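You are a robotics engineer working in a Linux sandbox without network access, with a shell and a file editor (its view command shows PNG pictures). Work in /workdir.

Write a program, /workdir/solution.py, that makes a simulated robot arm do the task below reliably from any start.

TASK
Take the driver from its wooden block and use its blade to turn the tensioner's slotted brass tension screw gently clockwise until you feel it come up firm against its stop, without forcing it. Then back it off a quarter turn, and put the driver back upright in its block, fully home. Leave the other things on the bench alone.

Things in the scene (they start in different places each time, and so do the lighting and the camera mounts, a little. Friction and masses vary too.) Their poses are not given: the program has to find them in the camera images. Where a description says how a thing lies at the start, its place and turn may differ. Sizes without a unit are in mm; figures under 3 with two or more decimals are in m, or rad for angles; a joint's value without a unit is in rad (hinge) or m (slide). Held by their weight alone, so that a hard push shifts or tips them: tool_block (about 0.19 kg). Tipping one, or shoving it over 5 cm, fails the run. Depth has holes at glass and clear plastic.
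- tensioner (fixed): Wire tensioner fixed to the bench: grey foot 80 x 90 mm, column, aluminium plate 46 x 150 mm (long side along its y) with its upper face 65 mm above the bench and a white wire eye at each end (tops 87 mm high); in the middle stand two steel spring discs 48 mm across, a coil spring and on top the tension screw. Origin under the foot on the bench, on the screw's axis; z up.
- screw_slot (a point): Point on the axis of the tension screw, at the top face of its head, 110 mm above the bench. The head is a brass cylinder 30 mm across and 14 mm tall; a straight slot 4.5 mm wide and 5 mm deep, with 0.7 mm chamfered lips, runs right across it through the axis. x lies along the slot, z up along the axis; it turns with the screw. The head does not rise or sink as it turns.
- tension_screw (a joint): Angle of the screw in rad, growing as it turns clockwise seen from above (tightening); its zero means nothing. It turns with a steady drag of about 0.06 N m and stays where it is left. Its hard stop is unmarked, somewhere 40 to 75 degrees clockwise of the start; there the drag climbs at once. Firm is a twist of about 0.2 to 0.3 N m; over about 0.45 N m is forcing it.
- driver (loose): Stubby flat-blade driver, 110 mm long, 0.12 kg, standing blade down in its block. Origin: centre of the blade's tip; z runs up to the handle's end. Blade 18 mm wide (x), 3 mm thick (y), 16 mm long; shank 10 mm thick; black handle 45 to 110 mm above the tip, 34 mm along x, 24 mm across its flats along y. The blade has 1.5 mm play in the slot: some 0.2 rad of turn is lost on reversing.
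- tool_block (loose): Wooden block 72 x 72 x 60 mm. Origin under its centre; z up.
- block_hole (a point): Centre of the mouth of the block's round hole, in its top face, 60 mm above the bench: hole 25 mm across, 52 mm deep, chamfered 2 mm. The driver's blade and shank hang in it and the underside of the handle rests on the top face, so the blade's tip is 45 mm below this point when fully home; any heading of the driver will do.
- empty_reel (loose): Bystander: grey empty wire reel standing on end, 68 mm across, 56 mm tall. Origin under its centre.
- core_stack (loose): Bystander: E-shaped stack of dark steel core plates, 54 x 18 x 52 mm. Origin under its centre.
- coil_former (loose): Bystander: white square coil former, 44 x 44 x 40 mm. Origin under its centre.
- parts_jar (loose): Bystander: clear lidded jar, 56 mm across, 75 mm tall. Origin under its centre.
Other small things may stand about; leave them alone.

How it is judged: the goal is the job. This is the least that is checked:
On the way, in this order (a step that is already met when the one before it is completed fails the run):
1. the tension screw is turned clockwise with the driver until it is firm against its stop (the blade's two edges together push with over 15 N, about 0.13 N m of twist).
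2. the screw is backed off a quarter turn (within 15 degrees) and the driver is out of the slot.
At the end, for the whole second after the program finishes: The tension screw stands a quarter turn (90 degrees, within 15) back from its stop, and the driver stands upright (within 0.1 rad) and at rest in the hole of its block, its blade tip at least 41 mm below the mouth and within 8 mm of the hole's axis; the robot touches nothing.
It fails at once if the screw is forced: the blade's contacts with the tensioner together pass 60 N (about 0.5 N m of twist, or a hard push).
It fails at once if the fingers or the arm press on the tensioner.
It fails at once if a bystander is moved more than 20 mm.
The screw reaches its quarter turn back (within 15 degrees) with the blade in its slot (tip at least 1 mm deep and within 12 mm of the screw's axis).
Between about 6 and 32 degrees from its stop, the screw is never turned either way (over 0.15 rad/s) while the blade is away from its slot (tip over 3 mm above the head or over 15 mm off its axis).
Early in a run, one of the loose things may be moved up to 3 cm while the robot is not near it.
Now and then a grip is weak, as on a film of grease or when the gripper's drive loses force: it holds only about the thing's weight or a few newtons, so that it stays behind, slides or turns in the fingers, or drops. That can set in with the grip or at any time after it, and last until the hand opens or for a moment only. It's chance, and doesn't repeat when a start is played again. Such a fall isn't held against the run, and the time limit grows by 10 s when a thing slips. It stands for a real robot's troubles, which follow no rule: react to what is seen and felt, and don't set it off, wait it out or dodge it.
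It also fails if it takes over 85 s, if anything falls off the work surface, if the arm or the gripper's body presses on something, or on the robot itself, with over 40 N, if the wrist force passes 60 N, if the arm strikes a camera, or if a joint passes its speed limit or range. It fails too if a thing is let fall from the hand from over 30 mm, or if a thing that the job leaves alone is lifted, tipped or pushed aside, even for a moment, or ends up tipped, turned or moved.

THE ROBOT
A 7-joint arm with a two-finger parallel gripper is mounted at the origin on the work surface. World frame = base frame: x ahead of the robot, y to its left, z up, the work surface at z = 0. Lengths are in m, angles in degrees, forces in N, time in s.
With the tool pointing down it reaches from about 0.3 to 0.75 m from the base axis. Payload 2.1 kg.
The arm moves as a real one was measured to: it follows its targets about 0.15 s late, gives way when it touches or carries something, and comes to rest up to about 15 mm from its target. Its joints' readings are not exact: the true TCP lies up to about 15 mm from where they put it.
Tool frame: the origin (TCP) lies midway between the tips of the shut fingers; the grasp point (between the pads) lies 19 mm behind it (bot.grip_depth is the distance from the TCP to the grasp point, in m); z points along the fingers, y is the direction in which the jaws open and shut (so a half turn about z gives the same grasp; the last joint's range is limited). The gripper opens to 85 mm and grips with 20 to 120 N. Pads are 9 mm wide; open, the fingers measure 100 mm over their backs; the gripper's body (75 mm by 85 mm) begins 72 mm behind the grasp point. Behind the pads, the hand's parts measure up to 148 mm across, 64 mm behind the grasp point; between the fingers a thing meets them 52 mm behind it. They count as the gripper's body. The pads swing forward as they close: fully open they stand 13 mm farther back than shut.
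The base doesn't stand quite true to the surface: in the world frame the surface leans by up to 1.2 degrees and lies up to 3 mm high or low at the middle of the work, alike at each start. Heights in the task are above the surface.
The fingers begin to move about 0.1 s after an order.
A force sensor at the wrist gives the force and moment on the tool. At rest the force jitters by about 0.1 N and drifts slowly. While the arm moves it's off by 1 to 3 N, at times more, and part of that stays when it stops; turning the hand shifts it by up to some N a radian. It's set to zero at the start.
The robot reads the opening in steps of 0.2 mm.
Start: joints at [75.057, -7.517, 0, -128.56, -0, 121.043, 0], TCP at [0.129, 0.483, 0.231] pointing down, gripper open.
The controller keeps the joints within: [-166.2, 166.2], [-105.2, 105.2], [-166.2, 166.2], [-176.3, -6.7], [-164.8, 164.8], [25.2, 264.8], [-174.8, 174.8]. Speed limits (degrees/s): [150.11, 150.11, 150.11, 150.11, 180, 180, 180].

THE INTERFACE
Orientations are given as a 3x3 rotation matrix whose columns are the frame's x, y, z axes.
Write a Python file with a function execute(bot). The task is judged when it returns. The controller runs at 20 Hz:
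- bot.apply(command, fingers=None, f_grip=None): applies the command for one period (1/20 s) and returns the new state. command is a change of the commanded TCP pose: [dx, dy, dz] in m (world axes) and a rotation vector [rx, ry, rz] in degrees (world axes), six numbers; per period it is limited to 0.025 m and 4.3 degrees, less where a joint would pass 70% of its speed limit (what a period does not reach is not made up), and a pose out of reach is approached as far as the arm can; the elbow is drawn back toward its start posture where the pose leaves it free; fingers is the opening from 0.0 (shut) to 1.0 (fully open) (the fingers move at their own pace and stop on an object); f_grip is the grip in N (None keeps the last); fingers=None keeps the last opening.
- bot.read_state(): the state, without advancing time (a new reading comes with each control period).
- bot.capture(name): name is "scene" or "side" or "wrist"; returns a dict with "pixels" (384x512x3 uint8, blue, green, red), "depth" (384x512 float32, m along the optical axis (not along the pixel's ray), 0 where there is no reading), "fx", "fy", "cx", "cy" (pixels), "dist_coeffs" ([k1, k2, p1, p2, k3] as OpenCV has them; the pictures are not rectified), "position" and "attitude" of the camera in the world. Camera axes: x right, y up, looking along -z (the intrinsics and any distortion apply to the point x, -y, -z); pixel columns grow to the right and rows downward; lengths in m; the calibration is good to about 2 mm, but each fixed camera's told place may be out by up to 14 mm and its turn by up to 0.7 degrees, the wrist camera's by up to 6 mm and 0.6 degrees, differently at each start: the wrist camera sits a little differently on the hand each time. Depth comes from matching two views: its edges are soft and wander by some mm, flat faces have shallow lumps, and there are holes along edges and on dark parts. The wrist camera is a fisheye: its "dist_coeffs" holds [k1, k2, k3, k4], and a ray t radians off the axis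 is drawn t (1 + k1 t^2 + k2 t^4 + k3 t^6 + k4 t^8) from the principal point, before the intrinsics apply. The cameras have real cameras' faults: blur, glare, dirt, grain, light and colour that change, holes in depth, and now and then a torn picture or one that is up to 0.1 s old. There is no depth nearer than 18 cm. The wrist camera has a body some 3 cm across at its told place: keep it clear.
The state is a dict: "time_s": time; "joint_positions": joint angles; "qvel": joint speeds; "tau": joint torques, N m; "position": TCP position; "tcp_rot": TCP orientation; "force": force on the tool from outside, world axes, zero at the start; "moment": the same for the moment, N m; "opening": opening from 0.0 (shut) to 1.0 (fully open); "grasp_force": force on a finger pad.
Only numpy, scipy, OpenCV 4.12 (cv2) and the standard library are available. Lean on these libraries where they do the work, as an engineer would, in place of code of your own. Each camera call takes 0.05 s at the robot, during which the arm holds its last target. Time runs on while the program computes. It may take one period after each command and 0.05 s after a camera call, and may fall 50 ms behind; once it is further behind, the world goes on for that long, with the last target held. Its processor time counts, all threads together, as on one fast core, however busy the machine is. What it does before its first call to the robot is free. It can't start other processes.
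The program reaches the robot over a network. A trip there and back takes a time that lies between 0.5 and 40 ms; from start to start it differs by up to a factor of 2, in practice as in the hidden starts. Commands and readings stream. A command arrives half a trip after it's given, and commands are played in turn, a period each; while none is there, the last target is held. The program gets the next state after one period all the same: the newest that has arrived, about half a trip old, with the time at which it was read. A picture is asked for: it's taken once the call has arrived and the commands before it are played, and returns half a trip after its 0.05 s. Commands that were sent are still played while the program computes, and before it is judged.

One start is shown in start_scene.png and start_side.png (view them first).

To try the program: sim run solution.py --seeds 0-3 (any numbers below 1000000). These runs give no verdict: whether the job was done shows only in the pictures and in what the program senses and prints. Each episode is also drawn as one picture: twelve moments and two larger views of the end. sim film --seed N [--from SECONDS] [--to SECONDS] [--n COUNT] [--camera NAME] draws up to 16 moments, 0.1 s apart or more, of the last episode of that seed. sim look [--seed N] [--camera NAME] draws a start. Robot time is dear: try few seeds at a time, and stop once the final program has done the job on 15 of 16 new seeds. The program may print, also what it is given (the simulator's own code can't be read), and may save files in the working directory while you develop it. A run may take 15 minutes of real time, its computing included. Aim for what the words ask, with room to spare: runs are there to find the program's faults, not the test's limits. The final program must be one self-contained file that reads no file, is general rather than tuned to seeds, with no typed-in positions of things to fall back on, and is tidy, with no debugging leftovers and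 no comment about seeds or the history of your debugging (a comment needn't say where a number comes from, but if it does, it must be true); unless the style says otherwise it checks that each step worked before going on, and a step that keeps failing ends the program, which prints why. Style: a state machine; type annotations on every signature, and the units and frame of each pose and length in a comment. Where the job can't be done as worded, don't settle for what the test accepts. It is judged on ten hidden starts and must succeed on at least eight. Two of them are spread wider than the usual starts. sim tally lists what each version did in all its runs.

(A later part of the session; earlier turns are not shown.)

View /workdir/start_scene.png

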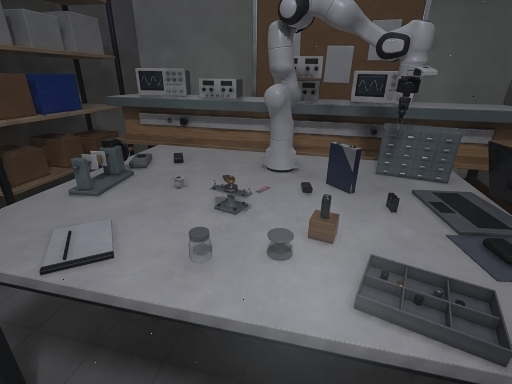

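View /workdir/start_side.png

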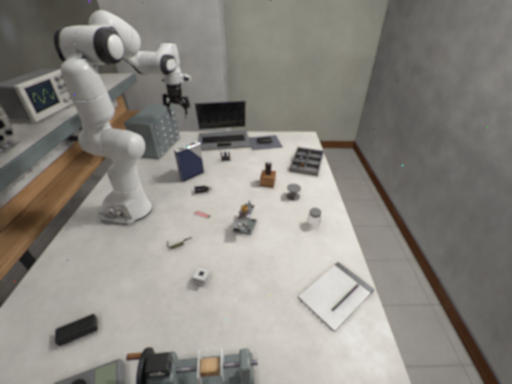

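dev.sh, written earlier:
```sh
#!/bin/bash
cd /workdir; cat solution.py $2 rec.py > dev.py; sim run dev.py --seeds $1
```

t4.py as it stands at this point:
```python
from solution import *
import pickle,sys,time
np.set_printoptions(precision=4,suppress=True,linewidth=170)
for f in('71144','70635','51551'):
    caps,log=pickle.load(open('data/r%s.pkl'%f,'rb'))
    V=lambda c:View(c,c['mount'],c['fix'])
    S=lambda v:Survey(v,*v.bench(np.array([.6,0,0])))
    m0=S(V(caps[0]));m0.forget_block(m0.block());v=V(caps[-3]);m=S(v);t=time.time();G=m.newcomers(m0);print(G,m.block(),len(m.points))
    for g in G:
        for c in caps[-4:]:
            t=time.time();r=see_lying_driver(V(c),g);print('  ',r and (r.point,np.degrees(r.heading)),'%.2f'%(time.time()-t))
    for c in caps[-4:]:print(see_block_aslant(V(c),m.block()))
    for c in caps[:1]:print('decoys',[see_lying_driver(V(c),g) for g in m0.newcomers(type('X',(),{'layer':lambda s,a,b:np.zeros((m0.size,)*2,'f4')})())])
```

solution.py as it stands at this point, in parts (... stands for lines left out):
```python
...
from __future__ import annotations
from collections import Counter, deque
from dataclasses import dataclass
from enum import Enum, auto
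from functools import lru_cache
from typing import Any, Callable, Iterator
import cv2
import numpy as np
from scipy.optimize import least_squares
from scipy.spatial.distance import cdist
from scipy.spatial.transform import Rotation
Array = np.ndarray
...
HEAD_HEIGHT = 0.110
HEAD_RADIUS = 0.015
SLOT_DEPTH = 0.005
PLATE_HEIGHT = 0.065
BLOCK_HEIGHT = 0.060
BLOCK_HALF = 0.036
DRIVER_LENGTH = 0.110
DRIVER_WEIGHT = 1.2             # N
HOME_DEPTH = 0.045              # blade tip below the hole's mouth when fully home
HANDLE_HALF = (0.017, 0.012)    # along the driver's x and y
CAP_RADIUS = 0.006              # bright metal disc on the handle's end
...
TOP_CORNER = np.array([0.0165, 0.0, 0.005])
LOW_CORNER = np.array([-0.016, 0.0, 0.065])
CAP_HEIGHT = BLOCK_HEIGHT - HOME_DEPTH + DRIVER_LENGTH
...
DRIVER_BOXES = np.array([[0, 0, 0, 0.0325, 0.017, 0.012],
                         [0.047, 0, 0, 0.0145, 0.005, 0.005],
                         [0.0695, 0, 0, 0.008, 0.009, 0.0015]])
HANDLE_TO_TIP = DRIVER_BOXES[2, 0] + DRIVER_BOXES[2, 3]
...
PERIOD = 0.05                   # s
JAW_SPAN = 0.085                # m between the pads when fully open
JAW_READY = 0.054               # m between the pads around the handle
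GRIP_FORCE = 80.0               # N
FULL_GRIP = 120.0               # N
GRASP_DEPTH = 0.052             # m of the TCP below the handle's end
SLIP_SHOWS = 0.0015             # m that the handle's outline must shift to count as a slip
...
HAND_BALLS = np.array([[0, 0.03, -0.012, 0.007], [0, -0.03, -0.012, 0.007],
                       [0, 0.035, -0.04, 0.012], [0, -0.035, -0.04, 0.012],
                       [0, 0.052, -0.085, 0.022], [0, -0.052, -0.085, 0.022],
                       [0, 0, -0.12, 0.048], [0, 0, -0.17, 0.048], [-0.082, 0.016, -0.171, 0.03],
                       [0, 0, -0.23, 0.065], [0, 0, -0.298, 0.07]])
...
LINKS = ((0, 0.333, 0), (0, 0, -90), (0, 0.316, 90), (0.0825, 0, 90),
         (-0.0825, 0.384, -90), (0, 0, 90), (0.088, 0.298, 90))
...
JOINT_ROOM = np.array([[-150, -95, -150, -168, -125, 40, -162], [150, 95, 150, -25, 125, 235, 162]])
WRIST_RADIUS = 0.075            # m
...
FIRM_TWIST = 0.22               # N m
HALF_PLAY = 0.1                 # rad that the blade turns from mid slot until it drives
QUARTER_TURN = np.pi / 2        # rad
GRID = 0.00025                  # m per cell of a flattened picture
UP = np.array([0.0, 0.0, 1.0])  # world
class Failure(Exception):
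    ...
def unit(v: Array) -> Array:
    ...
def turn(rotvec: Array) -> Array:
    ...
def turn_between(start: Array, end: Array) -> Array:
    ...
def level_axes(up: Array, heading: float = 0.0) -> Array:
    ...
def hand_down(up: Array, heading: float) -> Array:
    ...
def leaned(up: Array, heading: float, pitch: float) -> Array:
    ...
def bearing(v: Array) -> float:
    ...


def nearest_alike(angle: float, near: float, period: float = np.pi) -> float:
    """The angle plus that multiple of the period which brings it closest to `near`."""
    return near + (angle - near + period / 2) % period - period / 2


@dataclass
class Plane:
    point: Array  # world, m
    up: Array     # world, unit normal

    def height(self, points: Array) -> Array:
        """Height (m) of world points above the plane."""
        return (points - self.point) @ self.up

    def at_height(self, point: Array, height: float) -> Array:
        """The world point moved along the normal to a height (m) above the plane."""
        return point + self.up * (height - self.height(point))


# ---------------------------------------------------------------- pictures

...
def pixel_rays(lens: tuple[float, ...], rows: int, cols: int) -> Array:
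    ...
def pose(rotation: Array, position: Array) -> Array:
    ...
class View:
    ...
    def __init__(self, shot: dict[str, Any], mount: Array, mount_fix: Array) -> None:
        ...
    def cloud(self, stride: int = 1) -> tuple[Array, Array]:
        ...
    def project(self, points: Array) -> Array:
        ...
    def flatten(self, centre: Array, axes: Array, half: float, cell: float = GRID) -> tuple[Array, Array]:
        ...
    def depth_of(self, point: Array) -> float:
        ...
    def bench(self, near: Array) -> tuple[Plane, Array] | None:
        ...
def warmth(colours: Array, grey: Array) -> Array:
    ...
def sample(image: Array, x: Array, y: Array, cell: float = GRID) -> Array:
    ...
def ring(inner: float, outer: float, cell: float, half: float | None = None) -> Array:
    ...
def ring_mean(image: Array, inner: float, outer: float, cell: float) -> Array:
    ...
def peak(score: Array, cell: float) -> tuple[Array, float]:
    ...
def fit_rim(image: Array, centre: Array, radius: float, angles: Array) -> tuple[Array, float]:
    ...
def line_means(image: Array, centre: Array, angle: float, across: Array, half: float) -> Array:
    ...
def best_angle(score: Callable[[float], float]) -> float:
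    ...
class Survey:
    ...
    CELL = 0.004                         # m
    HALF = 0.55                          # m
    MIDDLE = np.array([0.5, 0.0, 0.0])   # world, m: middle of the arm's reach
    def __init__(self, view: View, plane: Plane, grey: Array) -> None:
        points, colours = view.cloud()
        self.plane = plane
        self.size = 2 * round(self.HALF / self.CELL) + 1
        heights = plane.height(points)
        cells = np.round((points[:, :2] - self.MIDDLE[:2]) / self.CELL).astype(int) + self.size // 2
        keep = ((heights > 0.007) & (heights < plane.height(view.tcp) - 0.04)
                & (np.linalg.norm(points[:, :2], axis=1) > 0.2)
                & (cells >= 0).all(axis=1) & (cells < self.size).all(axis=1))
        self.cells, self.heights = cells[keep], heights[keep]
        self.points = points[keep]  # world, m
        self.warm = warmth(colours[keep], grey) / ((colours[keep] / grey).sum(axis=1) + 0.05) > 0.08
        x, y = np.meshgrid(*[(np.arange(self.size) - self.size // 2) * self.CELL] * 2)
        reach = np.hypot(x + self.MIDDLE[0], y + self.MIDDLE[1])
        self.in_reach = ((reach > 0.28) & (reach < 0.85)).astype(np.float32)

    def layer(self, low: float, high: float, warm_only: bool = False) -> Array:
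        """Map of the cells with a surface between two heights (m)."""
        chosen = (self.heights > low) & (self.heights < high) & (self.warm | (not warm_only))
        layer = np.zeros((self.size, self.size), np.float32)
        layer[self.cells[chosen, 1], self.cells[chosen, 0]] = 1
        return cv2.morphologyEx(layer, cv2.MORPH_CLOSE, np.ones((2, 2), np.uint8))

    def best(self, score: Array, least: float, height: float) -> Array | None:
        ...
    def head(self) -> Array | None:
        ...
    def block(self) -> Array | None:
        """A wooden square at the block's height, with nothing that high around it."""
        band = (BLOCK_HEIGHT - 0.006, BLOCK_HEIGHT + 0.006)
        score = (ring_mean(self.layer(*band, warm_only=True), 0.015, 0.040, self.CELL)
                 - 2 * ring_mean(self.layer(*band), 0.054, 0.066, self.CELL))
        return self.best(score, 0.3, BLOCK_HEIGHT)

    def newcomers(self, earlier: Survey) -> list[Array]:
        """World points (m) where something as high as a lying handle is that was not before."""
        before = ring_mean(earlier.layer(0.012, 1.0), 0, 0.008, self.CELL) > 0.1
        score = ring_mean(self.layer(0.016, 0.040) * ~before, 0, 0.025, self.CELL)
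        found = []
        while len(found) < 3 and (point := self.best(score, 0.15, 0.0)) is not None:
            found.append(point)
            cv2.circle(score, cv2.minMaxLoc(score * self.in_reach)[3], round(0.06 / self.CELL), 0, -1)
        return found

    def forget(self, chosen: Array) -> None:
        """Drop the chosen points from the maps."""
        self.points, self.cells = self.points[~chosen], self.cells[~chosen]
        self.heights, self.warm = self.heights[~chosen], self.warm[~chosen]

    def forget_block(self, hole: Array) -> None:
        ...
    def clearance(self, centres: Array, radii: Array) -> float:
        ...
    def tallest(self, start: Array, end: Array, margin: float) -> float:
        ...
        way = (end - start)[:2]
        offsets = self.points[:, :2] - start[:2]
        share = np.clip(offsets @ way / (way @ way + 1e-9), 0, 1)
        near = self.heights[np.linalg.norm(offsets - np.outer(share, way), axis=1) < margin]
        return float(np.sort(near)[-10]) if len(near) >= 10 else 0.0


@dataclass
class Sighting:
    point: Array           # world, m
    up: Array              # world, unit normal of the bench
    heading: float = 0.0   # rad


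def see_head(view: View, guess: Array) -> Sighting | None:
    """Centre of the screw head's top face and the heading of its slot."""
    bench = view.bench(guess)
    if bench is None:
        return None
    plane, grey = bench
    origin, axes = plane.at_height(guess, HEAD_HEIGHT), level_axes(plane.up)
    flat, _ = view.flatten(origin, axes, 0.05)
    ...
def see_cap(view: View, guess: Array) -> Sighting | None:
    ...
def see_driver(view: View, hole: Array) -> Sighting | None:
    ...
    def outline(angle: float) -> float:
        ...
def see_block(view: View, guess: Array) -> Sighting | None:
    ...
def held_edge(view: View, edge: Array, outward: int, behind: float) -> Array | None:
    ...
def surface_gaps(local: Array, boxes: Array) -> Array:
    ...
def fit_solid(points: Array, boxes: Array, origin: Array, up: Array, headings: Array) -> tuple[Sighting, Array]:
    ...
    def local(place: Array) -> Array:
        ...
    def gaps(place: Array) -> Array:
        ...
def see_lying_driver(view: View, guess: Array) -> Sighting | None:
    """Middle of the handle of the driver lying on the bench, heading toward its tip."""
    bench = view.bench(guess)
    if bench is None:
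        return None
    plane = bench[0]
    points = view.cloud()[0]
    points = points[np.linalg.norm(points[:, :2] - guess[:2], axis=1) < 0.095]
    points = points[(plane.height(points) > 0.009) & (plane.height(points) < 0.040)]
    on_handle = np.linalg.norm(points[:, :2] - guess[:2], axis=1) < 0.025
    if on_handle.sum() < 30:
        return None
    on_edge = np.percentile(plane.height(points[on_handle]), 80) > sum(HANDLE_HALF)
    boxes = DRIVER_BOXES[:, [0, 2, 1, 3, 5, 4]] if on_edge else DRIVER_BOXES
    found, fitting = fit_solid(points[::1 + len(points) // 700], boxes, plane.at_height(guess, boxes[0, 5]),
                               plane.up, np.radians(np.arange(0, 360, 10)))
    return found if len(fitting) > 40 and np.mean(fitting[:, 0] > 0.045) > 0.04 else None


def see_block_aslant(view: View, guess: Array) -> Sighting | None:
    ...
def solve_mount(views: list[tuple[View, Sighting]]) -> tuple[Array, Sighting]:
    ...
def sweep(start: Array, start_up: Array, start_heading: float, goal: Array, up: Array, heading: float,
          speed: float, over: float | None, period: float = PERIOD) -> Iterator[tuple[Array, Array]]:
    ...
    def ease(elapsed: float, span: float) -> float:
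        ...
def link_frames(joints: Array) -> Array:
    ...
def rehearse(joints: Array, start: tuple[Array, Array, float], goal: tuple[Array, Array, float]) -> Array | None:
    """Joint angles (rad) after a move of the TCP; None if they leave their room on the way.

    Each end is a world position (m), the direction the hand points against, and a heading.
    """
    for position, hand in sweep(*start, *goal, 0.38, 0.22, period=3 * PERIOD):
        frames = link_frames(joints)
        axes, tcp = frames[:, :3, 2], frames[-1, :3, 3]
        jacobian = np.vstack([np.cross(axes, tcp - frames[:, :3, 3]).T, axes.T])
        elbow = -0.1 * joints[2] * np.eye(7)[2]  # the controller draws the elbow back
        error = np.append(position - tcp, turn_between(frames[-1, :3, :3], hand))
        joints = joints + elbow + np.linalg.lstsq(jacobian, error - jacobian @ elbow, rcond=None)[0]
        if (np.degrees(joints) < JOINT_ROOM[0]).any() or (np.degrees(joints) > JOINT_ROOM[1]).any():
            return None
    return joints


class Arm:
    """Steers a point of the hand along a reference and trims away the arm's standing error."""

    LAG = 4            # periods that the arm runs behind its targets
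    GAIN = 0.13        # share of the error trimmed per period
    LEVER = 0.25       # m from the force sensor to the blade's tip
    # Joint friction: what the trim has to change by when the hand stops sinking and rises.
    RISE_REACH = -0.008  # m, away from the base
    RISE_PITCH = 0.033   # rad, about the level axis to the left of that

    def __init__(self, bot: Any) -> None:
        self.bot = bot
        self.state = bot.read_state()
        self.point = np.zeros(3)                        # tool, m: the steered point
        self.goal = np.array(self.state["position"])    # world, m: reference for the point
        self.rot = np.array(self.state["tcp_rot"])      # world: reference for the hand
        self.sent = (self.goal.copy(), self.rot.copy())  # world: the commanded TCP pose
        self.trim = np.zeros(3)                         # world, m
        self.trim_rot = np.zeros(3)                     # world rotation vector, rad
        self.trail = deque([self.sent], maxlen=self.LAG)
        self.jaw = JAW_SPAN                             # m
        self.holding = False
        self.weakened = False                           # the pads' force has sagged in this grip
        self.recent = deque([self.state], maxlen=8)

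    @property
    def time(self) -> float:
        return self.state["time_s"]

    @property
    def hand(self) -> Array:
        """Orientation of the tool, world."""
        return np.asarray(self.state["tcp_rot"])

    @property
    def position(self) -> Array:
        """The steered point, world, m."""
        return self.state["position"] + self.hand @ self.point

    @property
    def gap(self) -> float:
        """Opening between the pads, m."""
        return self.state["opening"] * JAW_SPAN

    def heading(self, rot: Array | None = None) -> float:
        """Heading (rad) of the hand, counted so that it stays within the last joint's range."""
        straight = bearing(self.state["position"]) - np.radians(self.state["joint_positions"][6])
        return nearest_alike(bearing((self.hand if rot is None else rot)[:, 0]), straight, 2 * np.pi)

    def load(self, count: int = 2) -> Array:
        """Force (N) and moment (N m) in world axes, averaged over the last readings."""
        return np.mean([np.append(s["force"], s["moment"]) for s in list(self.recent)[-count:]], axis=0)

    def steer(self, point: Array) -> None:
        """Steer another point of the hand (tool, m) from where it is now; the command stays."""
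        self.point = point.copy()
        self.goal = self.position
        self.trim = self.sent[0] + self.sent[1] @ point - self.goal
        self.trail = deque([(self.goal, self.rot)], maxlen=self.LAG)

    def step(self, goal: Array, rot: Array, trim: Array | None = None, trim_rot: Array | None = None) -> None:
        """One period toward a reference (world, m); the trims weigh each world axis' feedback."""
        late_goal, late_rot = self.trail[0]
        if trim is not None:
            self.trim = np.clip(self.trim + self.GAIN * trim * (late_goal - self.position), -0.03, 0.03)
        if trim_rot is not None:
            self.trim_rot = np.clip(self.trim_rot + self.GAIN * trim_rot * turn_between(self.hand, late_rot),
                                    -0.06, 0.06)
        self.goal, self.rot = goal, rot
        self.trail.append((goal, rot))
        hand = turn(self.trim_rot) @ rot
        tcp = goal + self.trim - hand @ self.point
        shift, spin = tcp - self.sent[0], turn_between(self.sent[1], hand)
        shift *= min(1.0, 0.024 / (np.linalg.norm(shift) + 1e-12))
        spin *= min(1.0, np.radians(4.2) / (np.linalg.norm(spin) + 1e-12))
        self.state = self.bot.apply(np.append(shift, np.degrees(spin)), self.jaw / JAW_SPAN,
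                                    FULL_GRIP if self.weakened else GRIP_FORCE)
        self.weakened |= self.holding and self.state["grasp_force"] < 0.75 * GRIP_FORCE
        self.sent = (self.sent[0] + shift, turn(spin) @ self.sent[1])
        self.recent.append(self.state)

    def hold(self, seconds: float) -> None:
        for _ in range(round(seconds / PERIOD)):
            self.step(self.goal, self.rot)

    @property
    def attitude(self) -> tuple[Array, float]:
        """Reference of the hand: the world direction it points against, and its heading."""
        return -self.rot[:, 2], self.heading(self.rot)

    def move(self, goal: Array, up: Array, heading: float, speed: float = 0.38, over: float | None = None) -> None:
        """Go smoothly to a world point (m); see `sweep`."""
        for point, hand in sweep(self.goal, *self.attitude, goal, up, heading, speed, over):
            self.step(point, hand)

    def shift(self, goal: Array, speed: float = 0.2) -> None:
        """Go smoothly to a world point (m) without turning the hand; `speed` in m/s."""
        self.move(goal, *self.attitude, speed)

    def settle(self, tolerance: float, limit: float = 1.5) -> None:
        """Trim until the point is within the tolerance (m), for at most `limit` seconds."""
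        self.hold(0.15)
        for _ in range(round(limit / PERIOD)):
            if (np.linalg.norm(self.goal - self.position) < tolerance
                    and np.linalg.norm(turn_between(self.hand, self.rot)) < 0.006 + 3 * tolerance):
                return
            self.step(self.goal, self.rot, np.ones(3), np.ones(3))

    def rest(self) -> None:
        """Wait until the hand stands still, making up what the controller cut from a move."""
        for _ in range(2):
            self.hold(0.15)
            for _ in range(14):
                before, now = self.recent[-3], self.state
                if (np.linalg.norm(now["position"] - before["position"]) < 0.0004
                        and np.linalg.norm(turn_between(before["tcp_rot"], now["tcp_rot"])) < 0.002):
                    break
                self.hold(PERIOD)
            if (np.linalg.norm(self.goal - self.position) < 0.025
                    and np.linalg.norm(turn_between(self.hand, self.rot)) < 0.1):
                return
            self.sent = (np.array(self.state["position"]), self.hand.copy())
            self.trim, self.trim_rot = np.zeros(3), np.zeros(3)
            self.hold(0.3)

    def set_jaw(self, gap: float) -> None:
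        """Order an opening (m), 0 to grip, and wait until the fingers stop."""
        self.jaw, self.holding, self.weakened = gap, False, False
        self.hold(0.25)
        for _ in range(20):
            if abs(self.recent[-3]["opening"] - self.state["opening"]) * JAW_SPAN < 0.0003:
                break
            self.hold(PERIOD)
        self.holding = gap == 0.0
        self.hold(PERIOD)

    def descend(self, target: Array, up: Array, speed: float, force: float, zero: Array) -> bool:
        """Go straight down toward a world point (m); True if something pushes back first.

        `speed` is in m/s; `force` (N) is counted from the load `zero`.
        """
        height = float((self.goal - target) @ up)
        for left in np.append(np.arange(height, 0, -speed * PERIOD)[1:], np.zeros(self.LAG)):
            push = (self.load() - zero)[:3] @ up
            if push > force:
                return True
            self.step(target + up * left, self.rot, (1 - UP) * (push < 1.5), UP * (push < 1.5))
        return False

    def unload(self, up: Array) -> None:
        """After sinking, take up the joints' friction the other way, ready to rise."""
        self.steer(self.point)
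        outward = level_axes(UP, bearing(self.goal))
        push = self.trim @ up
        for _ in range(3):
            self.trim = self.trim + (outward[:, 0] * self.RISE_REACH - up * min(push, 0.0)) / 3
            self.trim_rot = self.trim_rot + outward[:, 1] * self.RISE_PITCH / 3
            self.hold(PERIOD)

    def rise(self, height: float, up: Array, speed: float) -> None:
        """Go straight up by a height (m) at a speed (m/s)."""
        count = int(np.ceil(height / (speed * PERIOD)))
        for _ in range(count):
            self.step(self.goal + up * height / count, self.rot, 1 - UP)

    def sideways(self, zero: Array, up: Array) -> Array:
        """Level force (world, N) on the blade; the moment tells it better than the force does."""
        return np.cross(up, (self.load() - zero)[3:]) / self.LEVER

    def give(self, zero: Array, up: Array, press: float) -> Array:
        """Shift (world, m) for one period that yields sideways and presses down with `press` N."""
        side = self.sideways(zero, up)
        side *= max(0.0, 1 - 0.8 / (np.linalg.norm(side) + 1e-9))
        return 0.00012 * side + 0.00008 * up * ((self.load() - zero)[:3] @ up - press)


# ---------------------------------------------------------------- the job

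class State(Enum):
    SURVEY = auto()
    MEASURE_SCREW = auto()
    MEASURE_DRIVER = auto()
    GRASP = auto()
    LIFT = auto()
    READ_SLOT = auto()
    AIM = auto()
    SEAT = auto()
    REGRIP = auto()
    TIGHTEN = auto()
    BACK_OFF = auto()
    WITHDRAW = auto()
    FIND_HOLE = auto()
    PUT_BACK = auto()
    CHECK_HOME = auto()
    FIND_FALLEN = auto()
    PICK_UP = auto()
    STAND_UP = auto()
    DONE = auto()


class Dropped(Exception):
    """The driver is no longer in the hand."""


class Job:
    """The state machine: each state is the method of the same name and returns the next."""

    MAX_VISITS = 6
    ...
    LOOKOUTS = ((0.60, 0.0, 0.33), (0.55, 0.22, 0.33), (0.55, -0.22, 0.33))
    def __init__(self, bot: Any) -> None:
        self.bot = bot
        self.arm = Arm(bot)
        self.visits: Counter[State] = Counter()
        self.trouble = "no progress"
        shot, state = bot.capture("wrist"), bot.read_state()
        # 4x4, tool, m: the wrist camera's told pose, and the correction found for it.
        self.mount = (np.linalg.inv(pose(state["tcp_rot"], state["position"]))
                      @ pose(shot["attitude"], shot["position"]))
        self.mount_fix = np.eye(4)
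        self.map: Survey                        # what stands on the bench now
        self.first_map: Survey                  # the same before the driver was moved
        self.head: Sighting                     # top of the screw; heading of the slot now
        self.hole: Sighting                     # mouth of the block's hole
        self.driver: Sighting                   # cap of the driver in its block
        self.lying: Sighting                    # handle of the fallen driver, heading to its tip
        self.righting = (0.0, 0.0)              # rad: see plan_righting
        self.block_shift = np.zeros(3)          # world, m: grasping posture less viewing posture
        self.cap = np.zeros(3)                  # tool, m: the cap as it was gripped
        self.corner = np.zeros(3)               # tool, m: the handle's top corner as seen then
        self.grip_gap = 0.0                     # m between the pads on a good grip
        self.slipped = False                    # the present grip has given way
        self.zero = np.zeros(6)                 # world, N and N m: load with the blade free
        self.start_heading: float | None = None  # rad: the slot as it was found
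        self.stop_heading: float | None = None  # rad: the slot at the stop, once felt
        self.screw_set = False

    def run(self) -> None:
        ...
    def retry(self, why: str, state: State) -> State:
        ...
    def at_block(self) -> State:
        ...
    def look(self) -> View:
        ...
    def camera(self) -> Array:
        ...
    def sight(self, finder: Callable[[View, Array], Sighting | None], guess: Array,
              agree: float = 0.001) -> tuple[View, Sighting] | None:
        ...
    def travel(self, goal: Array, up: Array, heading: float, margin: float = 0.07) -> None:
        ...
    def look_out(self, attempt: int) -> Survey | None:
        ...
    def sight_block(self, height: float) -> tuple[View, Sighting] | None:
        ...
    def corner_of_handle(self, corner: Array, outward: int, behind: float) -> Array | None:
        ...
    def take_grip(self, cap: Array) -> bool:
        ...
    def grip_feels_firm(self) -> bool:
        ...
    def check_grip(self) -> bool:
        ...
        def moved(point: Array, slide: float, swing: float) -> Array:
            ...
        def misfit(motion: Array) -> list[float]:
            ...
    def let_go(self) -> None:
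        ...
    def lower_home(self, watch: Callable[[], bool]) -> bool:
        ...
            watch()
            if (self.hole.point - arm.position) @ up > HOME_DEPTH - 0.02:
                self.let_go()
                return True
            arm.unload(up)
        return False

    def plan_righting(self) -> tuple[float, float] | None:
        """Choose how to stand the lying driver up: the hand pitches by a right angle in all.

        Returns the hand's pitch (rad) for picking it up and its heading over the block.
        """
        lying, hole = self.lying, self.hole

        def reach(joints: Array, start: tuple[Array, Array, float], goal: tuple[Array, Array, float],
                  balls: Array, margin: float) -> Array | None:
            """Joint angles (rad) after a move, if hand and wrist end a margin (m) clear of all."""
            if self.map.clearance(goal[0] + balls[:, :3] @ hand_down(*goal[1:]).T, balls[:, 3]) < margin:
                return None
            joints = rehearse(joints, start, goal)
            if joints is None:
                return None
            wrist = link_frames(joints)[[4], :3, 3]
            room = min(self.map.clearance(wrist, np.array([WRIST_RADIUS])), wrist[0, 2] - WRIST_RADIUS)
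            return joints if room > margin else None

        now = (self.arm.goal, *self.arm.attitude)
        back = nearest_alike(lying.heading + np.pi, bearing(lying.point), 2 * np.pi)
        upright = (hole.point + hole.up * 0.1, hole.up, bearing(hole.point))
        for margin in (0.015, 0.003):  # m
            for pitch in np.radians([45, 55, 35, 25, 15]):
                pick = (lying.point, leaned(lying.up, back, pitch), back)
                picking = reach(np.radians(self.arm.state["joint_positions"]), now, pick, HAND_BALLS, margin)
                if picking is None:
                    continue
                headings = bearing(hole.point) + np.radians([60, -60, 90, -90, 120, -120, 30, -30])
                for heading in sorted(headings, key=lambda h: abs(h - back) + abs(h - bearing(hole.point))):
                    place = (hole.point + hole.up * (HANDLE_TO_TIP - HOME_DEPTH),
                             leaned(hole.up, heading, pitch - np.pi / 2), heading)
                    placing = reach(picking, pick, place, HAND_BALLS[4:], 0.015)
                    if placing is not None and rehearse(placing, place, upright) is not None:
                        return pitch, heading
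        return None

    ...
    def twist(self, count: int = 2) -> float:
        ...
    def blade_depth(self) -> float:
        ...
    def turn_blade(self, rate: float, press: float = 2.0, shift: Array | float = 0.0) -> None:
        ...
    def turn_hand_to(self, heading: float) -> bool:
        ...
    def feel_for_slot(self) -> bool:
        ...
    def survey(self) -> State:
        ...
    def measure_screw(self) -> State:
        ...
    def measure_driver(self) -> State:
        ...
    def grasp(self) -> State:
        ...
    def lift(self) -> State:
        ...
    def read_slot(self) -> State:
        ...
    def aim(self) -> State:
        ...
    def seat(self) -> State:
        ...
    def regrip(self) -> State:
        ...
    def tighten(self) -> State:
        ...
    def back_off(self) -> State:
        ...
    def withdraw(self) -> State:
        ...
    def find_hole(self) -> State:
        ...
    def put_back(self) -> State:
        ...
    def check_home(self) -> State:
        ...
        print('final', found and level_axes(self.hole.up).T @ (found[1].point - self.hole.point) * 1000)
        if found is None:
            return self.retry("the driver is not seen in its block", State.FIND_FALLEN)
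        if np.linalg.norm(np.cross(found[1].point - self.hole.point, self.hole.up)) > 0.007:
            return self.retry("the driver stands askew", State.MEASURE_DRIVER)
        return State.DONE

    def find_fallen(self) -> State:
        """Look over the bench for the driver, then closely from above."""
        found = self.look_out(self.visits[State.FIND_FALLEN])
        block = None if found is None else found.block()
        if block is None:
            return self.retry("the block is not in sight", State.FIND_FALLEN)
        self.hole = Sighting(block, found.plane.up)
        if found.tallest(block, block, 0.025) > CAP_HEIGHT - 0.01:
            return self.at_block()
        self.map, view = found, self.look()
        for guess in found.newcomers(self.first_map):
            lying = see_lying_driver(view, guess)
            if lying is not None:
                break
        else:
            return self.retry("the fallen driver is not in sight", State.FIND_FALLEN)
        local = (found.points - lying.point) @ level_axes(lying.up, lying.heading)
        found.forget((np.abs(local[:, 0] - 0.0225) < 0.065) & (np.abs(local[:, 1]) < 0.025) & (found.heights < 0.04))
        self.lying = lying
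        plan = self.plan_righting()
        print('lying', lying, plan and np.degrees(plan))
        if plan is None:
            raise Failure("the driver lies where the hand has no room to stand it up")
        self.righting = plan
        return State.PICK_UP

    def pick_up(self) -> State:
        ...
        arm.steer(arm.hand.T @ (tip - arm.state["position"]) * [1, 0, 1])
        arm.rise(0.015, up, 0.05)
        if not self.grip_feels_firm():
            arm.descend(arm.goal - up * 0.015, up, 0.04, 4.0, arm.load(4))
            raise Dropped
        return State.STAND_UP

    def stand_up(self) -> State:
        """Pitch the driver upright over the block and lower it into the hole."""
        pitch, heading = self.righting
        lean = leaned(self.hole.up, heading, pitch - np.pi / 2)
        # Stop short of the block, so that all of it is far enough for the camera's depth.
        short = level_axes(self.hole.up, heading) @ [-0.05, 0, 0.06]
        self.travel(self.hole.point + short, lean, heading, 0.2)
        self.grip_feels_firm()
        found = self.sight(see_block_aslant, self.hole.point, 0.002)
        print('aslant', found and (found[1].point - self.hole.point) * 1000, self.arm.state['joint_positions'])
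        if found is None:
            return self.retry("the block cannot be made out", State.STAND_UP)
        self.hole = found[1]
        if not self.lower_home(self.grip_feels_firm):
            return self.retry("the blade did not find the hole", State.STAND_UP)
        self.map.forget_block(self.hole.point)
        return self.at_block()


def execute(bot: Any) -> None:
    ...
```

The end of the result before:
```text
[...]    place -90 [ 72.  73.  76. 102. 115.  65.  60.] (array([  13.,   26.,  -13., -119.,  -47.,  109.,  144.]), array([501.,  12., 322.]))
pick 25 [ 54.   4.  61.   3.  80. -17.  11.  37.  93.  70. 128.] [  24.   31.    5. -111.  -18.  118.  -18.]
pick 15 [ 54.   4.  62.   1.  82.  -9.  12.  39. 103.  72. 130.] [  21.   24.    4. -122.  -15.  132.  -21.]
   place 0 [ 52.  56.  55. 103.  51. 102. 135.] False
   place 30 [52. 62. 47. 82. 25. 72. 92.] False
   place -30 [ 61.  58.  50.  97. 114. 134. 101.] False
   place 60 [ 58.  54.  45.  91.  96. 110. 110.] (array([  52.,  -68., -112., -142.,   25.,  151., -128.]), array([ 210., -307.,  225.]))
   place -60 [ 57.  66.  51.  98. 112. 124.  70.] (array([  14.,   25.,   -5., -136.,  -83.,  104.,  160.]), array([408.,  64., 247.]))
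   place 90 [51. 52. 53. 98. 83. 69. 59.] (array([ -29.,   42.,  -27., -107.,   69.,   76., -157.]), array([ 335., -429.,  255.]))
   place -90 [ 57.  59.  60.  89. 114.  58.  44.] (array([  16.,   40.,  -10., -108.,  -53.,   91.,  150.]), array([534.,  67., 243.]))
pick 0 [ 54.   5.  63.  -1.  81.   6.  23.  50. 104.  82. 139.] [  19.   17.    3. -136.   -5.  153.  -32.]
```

```bash
cd /workdir; cat > e4.py <<'E'
exec(open('ed.py').read())
rep("class Dropped(",'''@dataclass
class Pick:
    """How the lying driver is to be taken."""
    heading: float                    # rad, of the hand
    pitch: float = 0.0                # rad, of the hand toward the driver's tip
    along: float = 0.0                # m from the middle of the handle toward the tip
    stand_heading: float | None = None  # rad, of the hand over the block; None: only move it


class Dropped(''')
rep("        self.righting = (0.0, 0.0)              # rad: see plan_righting\n","        self.pick: Pick\n")
rep("    PICK_UP = auto()\n","    PICK_UP = auto()\n    SET_ASIDE = auto()\n")
between("    def plan_righting(","        def reach(",'''    # ---- the fallen driver

    def plan_righting(self, lying: Sighting) -> Pick | None:
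        """A pick from which the driver can be stood up: the hand pitches a right angle in all."""
        hole = self.hole

''')
rep("""                        return pitch, heading
        return None
""","""                        return Pick(back, pitch, stand_heading=heading)
        return None

    def plan_moving(self, lying: Sighting) -> Pick | None:
        \"\"\"The straight-down pick with the most room, for a driver that lies hemmed in.\"\"\"
        axis = level_axes(lying.up, lying.heading)[:, 0]
        heading = nearest_alike(lying.heading, bearing(lying.point))
        balls = HAND_BALLS[:, :3] @ hand_down(lying.up, heading).T
        room, along = max((min(self.map.clearance(lying.point + axis * along + balls, HAND_BALLS[:, 3]), 0.015), -along)
                          for along in (0.0, 0.009, 0.018))  # m
        return Pick(heading, along=-along) if room > 0.002 else None

    def open_spot(self) -> Sighting | None:
        \"\"\"The nearest pose on bare bench from which the driver can be stood up.\"\"\"
        lying = self.lying
        spots = [self.map.plane.at_height(level_axes(UP, side)[:, 0] * reach, self.map.plane.height(lying.point))
                 for reach in (0.44, 0.5, 0.56, 0.62) for side in np.arange(-0.7, 0.71, 0.1)]  # world, m
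        bare = [spot for spot in spots if self.map.tallest(spot, spot, 0.09) == 0.0]
        for spot in sorted(bare, key=lambda p: np.linalg.norm(p - lying.point))[:6]:
            crosswise = nearest_alike(bearing(spot) + np.pi / 2, lying.heading)
            laid = Sighting(spot, lying.up, crosswise)
            if self.plan_righting(laid) is not None:
                return laid
        return None
""")
between("        for guess in found.newcomers","    def stand_up(",'''        for guess in found.newcomers(self.first_map, self.head.point, block):
            lying = see_lying_driver(view, guess)
            if lying is not None:
                break
        else:
            return self.retry("the fallen driver is not in sight", State.FIND_FALLEN)
        local = (found.points - lying.point) @ level_axes(lying.up, lying.heading)  # driver's frame, m
        if np.sum((np.abs(local[:, 0] - 0.0225) < 0.05) & (np.abs(local[:, 1]) < 0.01) & (found.heights > 0.05)) > 10:
            raise Failure("the fallen driver lies under something")
        found.forget((np.abs(local[:, 0] - 0.0225) < 0.065) & (np.abs(local[:, 1]) < 0.025) & (found.heights < 0.04))
        pick = self.plan_righting(lying) or self.plan_moving(lying)
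        print('lying', lying, pick)
        if pick is None:
            raise Failure("the hand has no room to take the fallen driver")
        self.lying, self.pick = lying, pick
        return State.PICK_UP

    def pick_up(self) -> State:
        """Take the lying driver across its handle, with the fingertips just off the bench."""
        arm, up, pick = self.arm, self.lying.up, self.pick

        def hand_pose(height: float) -> tuple[Array, Array, float]:
            """TCP (world, m) at a height (m) over its gripping place, and the hand's attitude."""
            heading = nearest_alike(self.lying.heading, pick.heading)
            lean = leaned(up, heading, pick.pitch)
            middle = self.lying.point + level_axes(up, self.lying.heading)[:, 0] * pick.along
            return middle - lean * 0.01 / np.cos(pick.pitch) + up * height, lean, heading

        self.travel(*hand_pose(0.08), 0.2)
        found = self.sight(see_lying_driver, self.lying.point, 0.003)
        if found is None:
            return self.retry("the fallen driver cannot be made out", State.FIND_FALLEN)
        self.lying = found[1]
        arm.move(*hand_pose(0.045))
        arm.settle(0.002, 0.8)
        zero = arm.load(4)
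        if arm.descend(hand_pose(0.012)[0], up, 0.05, 6.0, zero):
            return self.retry("the fingers met something on the way down", State.FIND_FALLEN)
        touched = arm.descend(hand_pose(-0.018)[0], up, 0.025, 4.0, zero)
        print('bench', touched, (arm.position - hand_pose(0)[0]) * 1000, self.lying, arm.state['joint_positions'])
        arm.unload(up)
        arm.rise(0.006, up, 0.025)
        arm.set_jaw(0.0)
        self.grip_gap = arm.gap
        print('gap', arm.gap, (arm.position - hand_pose(0)[0]) * 1000)
        if not 2 * HANDLE_HALF[1] - 0.005 < arm.gap < 2 * HANDLE_HALF[0] + 0.004:
            arm.set_jaw(JAW_READY)
            return self.retry("the fallen driver was missed", State.FIND_FALLEN)
        tip = self.lying.point + level_axes(up, self.lying.heading)[:, 0] * HANDLE_TO_TIP  # world, m
        arm.steer(arm.hand.T @ (tip - arm.state["position"]) * [1, 0, 1])
        arm.rise(0.015, up, 0.05)
        if not self.grip_feels_firm():
            arm.descend(arm.goal - up * 0.015, up, 0.04, 4.0, arm.load(4))
            raise Dropped
        return State.SET_ASIDE if pick.stand_heading is None else State.STAND_UP

    def set_aside(self) -> State:
        """Lay the driver down where there is room to take it with the hand pitched."""
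        arm, up = self.arm, self.lying.up
        spot = self.open_spot() or self.lying
        tip = spot.point + level_axes(up, spot.heading)[:, 0] * HANDLE_TO_TIP  # world, m
        self.travel(tip + up * 0.025, up, arm.heading(arm.rot) + spot.heading - self.lying.heading, 0.12)
        arm.rest()
        self.grip_feels_firm()
        arm.descend(tip - up * 0.02, up, 0.035, 4.0, arm.load(4))
        arm.steer(np.zeros(3))
        arm.set_jaw(JAW_READY)
        arm.unload(up)
        arm.rise(0.035, up, 0.1)
        pick = self.plan_righting(spot)
        print('aside', spot, pick)
        if pick is None:
            raise Failure("there is no room on the bench to stand the fallen driver up")
        self.lying, self.pick = spot, pick
        return State.PICK_UP

''')
rep("        pitch, heading = self.righting\n","        pitch, heading = self.pick.pitch, self.pick.stand_heading\n")
between("    def newcomers(","    def forget(",'''    def newcomers(self, earlier: Survey, start: Array, end: Array) -> list[Array]:
        """World points (m) near the way between two others where a low thing is that was not before."""
        way = np.zeros((self.size, self.size), np.uint8)
        ends = [tuple(self.cell_of(point).tolist()) for point in (start, end)]
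        cv2.line(way, *ends, 1, round(0.5 / self.CELL))
        before = ring_mean(earlier.layer(0.012, 1.0), 0, 0.008, self.CELL) > 0.1
        score = ring_mean(self.layer(0.016, 0.040) * way * ~before, 0, 0.025, self.CELL)
        found = []
        while len(found) < 3 and (point := self.best(score, 0.15, 0.0)) is not None:
            found.append(point)
            cv2.circle(score, tuple(self.cell_of(point).tolist()), round(0.06 / self.CELL), 0, -1)
        return found

''')
rep("        cells = np.round((points[:, :2] - self.MIDDLE[:2]) / self.CELL).astype(int) + self.size // 2\n","        cells = self.cell_of(points)\n")
rep("    def layer(",'''    def cell_of(self, points: Array) -> Array:
        """Map cells (column, row) of world points (m)."""
        return np.round((points[..., :2] - self.MIDDLE[:2]) / self.CELL).astype(int) + self.size // 2

    def layer(''')
rep("    return found if len(fitting) > 40 and np.mean(fitting[:, 0] > 0.045) > 0.04 else None","""    on_top = (np.abs(fitting[:, 0]) < 0.03) & (fitting[:, 2] > boxes[0, 5] - 0.004)
    whole = on_top.sum() > 20 and np.ptp(fitting[on_top, 0]) > 0.045 and np.mean(fitting[:, 0] > 0.05) > 0.04
    return found if whole else None""")
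save()
E
python3 e4.py; python3 - <<'E'
import pickle,numpy as np,cv2
from solution import *
for f in('54520','17824','22627','59429','55747'):
    caps,log=pickle.load(open('data/r%s.pkl'%f,'rb'))
    c=[c for c in caps if c['tag']=='find_fallen'][1]
    V=lambda c:View(c,c['mount'],c['fix']);S=lambda v:Survey(v,*v.bench(np.array([.6,0,0])))
    m0=S(V(caps[0]));m0.forget_block(m0.block());print([(g.round(2),see_lying_driver(V(c),g) is not None) for g in S(V(c)).newcomers(m0,c['ctx']['head'],c['ctx']['hole'])])
E
./dev.sh 11 f.py | grep -v -e shift -e fix -e "^    check.*s[let]";./dev.sh 13 f.py | grep -v -e shift -e fix -e "^    check.*s[let]"
```

```text
[(array([ 0.5 , -0.15,  0.  ]), True), (array([ 0.5 , -0.09,  0.  ]), False), (array([ 0.49, -0.23,  0.  ]), False)]
[(array([0.55, 0.04, 0.01]), True), (array([0.59, 0.12, 0.  ]), True), (array([0.64, 0.16, 0.  ]), False)]
[(array([0.54, 0.15, 0.01]), True), (array([0.67, 0.2 , 0.01]), False), (array([0.66, 0.14, 0.01]), False)]
[(array([0.54, 0.06, 0.  ]), False), (array([ 0.46, -0.29,  0.01]), False)]
[(array([ 0.48,  0.18, -0.  ]), True), (array([ 0.48, -0.19,  0.  ]), False)]
seed 11: ran (77.33 s, 0.57 s of it while the program computed)
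  peaks (forces smoothed over 0.04 s; joint_speed as a share of its limit): {'wrist_N': 13.06, 'joint_speed': 0.7}
  printed:
    grip [ -1.3066  -0.     -52.0539] [1.005 0.    0.   ] 0.022057201405152223 78.26563397376958
    [fault at 40.2]
    42.8 s: the driver has left the hand; going to FIND_FALLEN
    lying Sighting(point=array([ 0.5038, -0.146 ,  0.015 ]), up=array([-0.014 ,  0.0199,  0.9997]), heading=1.7081611457046528) Pick(heading=-1.4334315078851405, pitch=0.0, along=0.018, stand_heading=None)
    bench True [ 0.4608 -0.2648 -2.5117] Sighting(point=array([ 0.5008, -0.1419,  0.0146]), up=array([-0.0107,  0.0178,  0.9998]), heading=1.7067194691941014) [ -12.0152   18.2656   -1.5847 -135.7917   -1.9887  155.329    70.4345]
    gap 0.030731381733021076 [ 1.8384 -0.6246  2.6353]
    aside Sighting(point=array([ 0.4973, -0.0497,  0.0127]), up=array([-0.0107,  0.0178,  0.9998]), heading=1.4712688968554213) Pick(heading=-1.6703237567343718, pitch=np.float64(0.6108652381980153), along=0.0, stand_heading=np.float64(-1.4551536792690187))
    bench True [0.7009 0.0146 0.4255] Sighting(point=array([ 0.4977, -0.0474,  0.0117]), up=array([0.0002, 0.0216, 0.9998]), heading=1.5316872103289787) [ -25.2154   24.3777    6.8967 -127.7278   43.3394  133.5483   38.1444]
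    gap 0.03097921545667447 [-1.0858 -0.3814  4.1882]
    aslant [-1.4483  2.1063  1.3075] [ -22.401    -2.5567   29.078  -142.1955  -64.6009  116.4696  132.9482]
    home [0.0689 1.1727] 42.888235210248666
    final [ 1.6982  0.3666 64.9881]
    DONE
    survey@0.0 measure_screw@3.3 measure_driver@8.3 grasp@11.7 lift@15.7 read_slot@17.3 aim@20.2 seat@22.9 tighten@24.7 back_off@33.7 withdraw@37.0 read_slot@37.8 find_hole@38.9 put_back@41.9 find_fallen@42.8 pick_up@44.9 set_aside@52.3 pick_up@56.1 stand_up@63.4 check_home@72.9
    /workdir/data/r38337.pkl
seed 11 drawn, picture: /workdir/pics/film_24_11.png
1 run
seed 13: ran (48.1 s, 0.38 s of it while the program computed)
  peaks (forces smoothed over 0.04 s; joint_speed as a share of its limit): {'wrist_N': 8.44, 'joint_speed': 0.56}
  printed:
    grip [ -0.47    -0.     -51.3778] [0.5431 0.     0.    ] 0.022057201405152223 78.28109671461476
    [fault at 40.4]
    44.1 s: the driver has left the hand; going to FIND_FALLEN
    lying Sighting(point=array([0.6603, 0.0496, 0.0268]), up=array([-0.0132,  0.02  ,  0.9997]), heading=3.993041693955301) None
    Gave up the hand has no room to take the fallen driver
    survey@0.0 measure_screw@3.2 measure_driver@7.6 grasp@10.8 lift@16.4 read_slot@18.0 aim@20.1 seat@22.8 tighten@24.6 back_off@34.0 withdraw@37.3 read_slot@38.0 find_hole@39.2 put_back@43.3 find_fallen@44.1
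    /workdir/data/r88577.pkl
seed 13 drawn, picture: /workdir/pics/film_25_13.png
1 run
```

View /workdir/pics/film_24_11.png

View /workdir/pics/film_25_13.png

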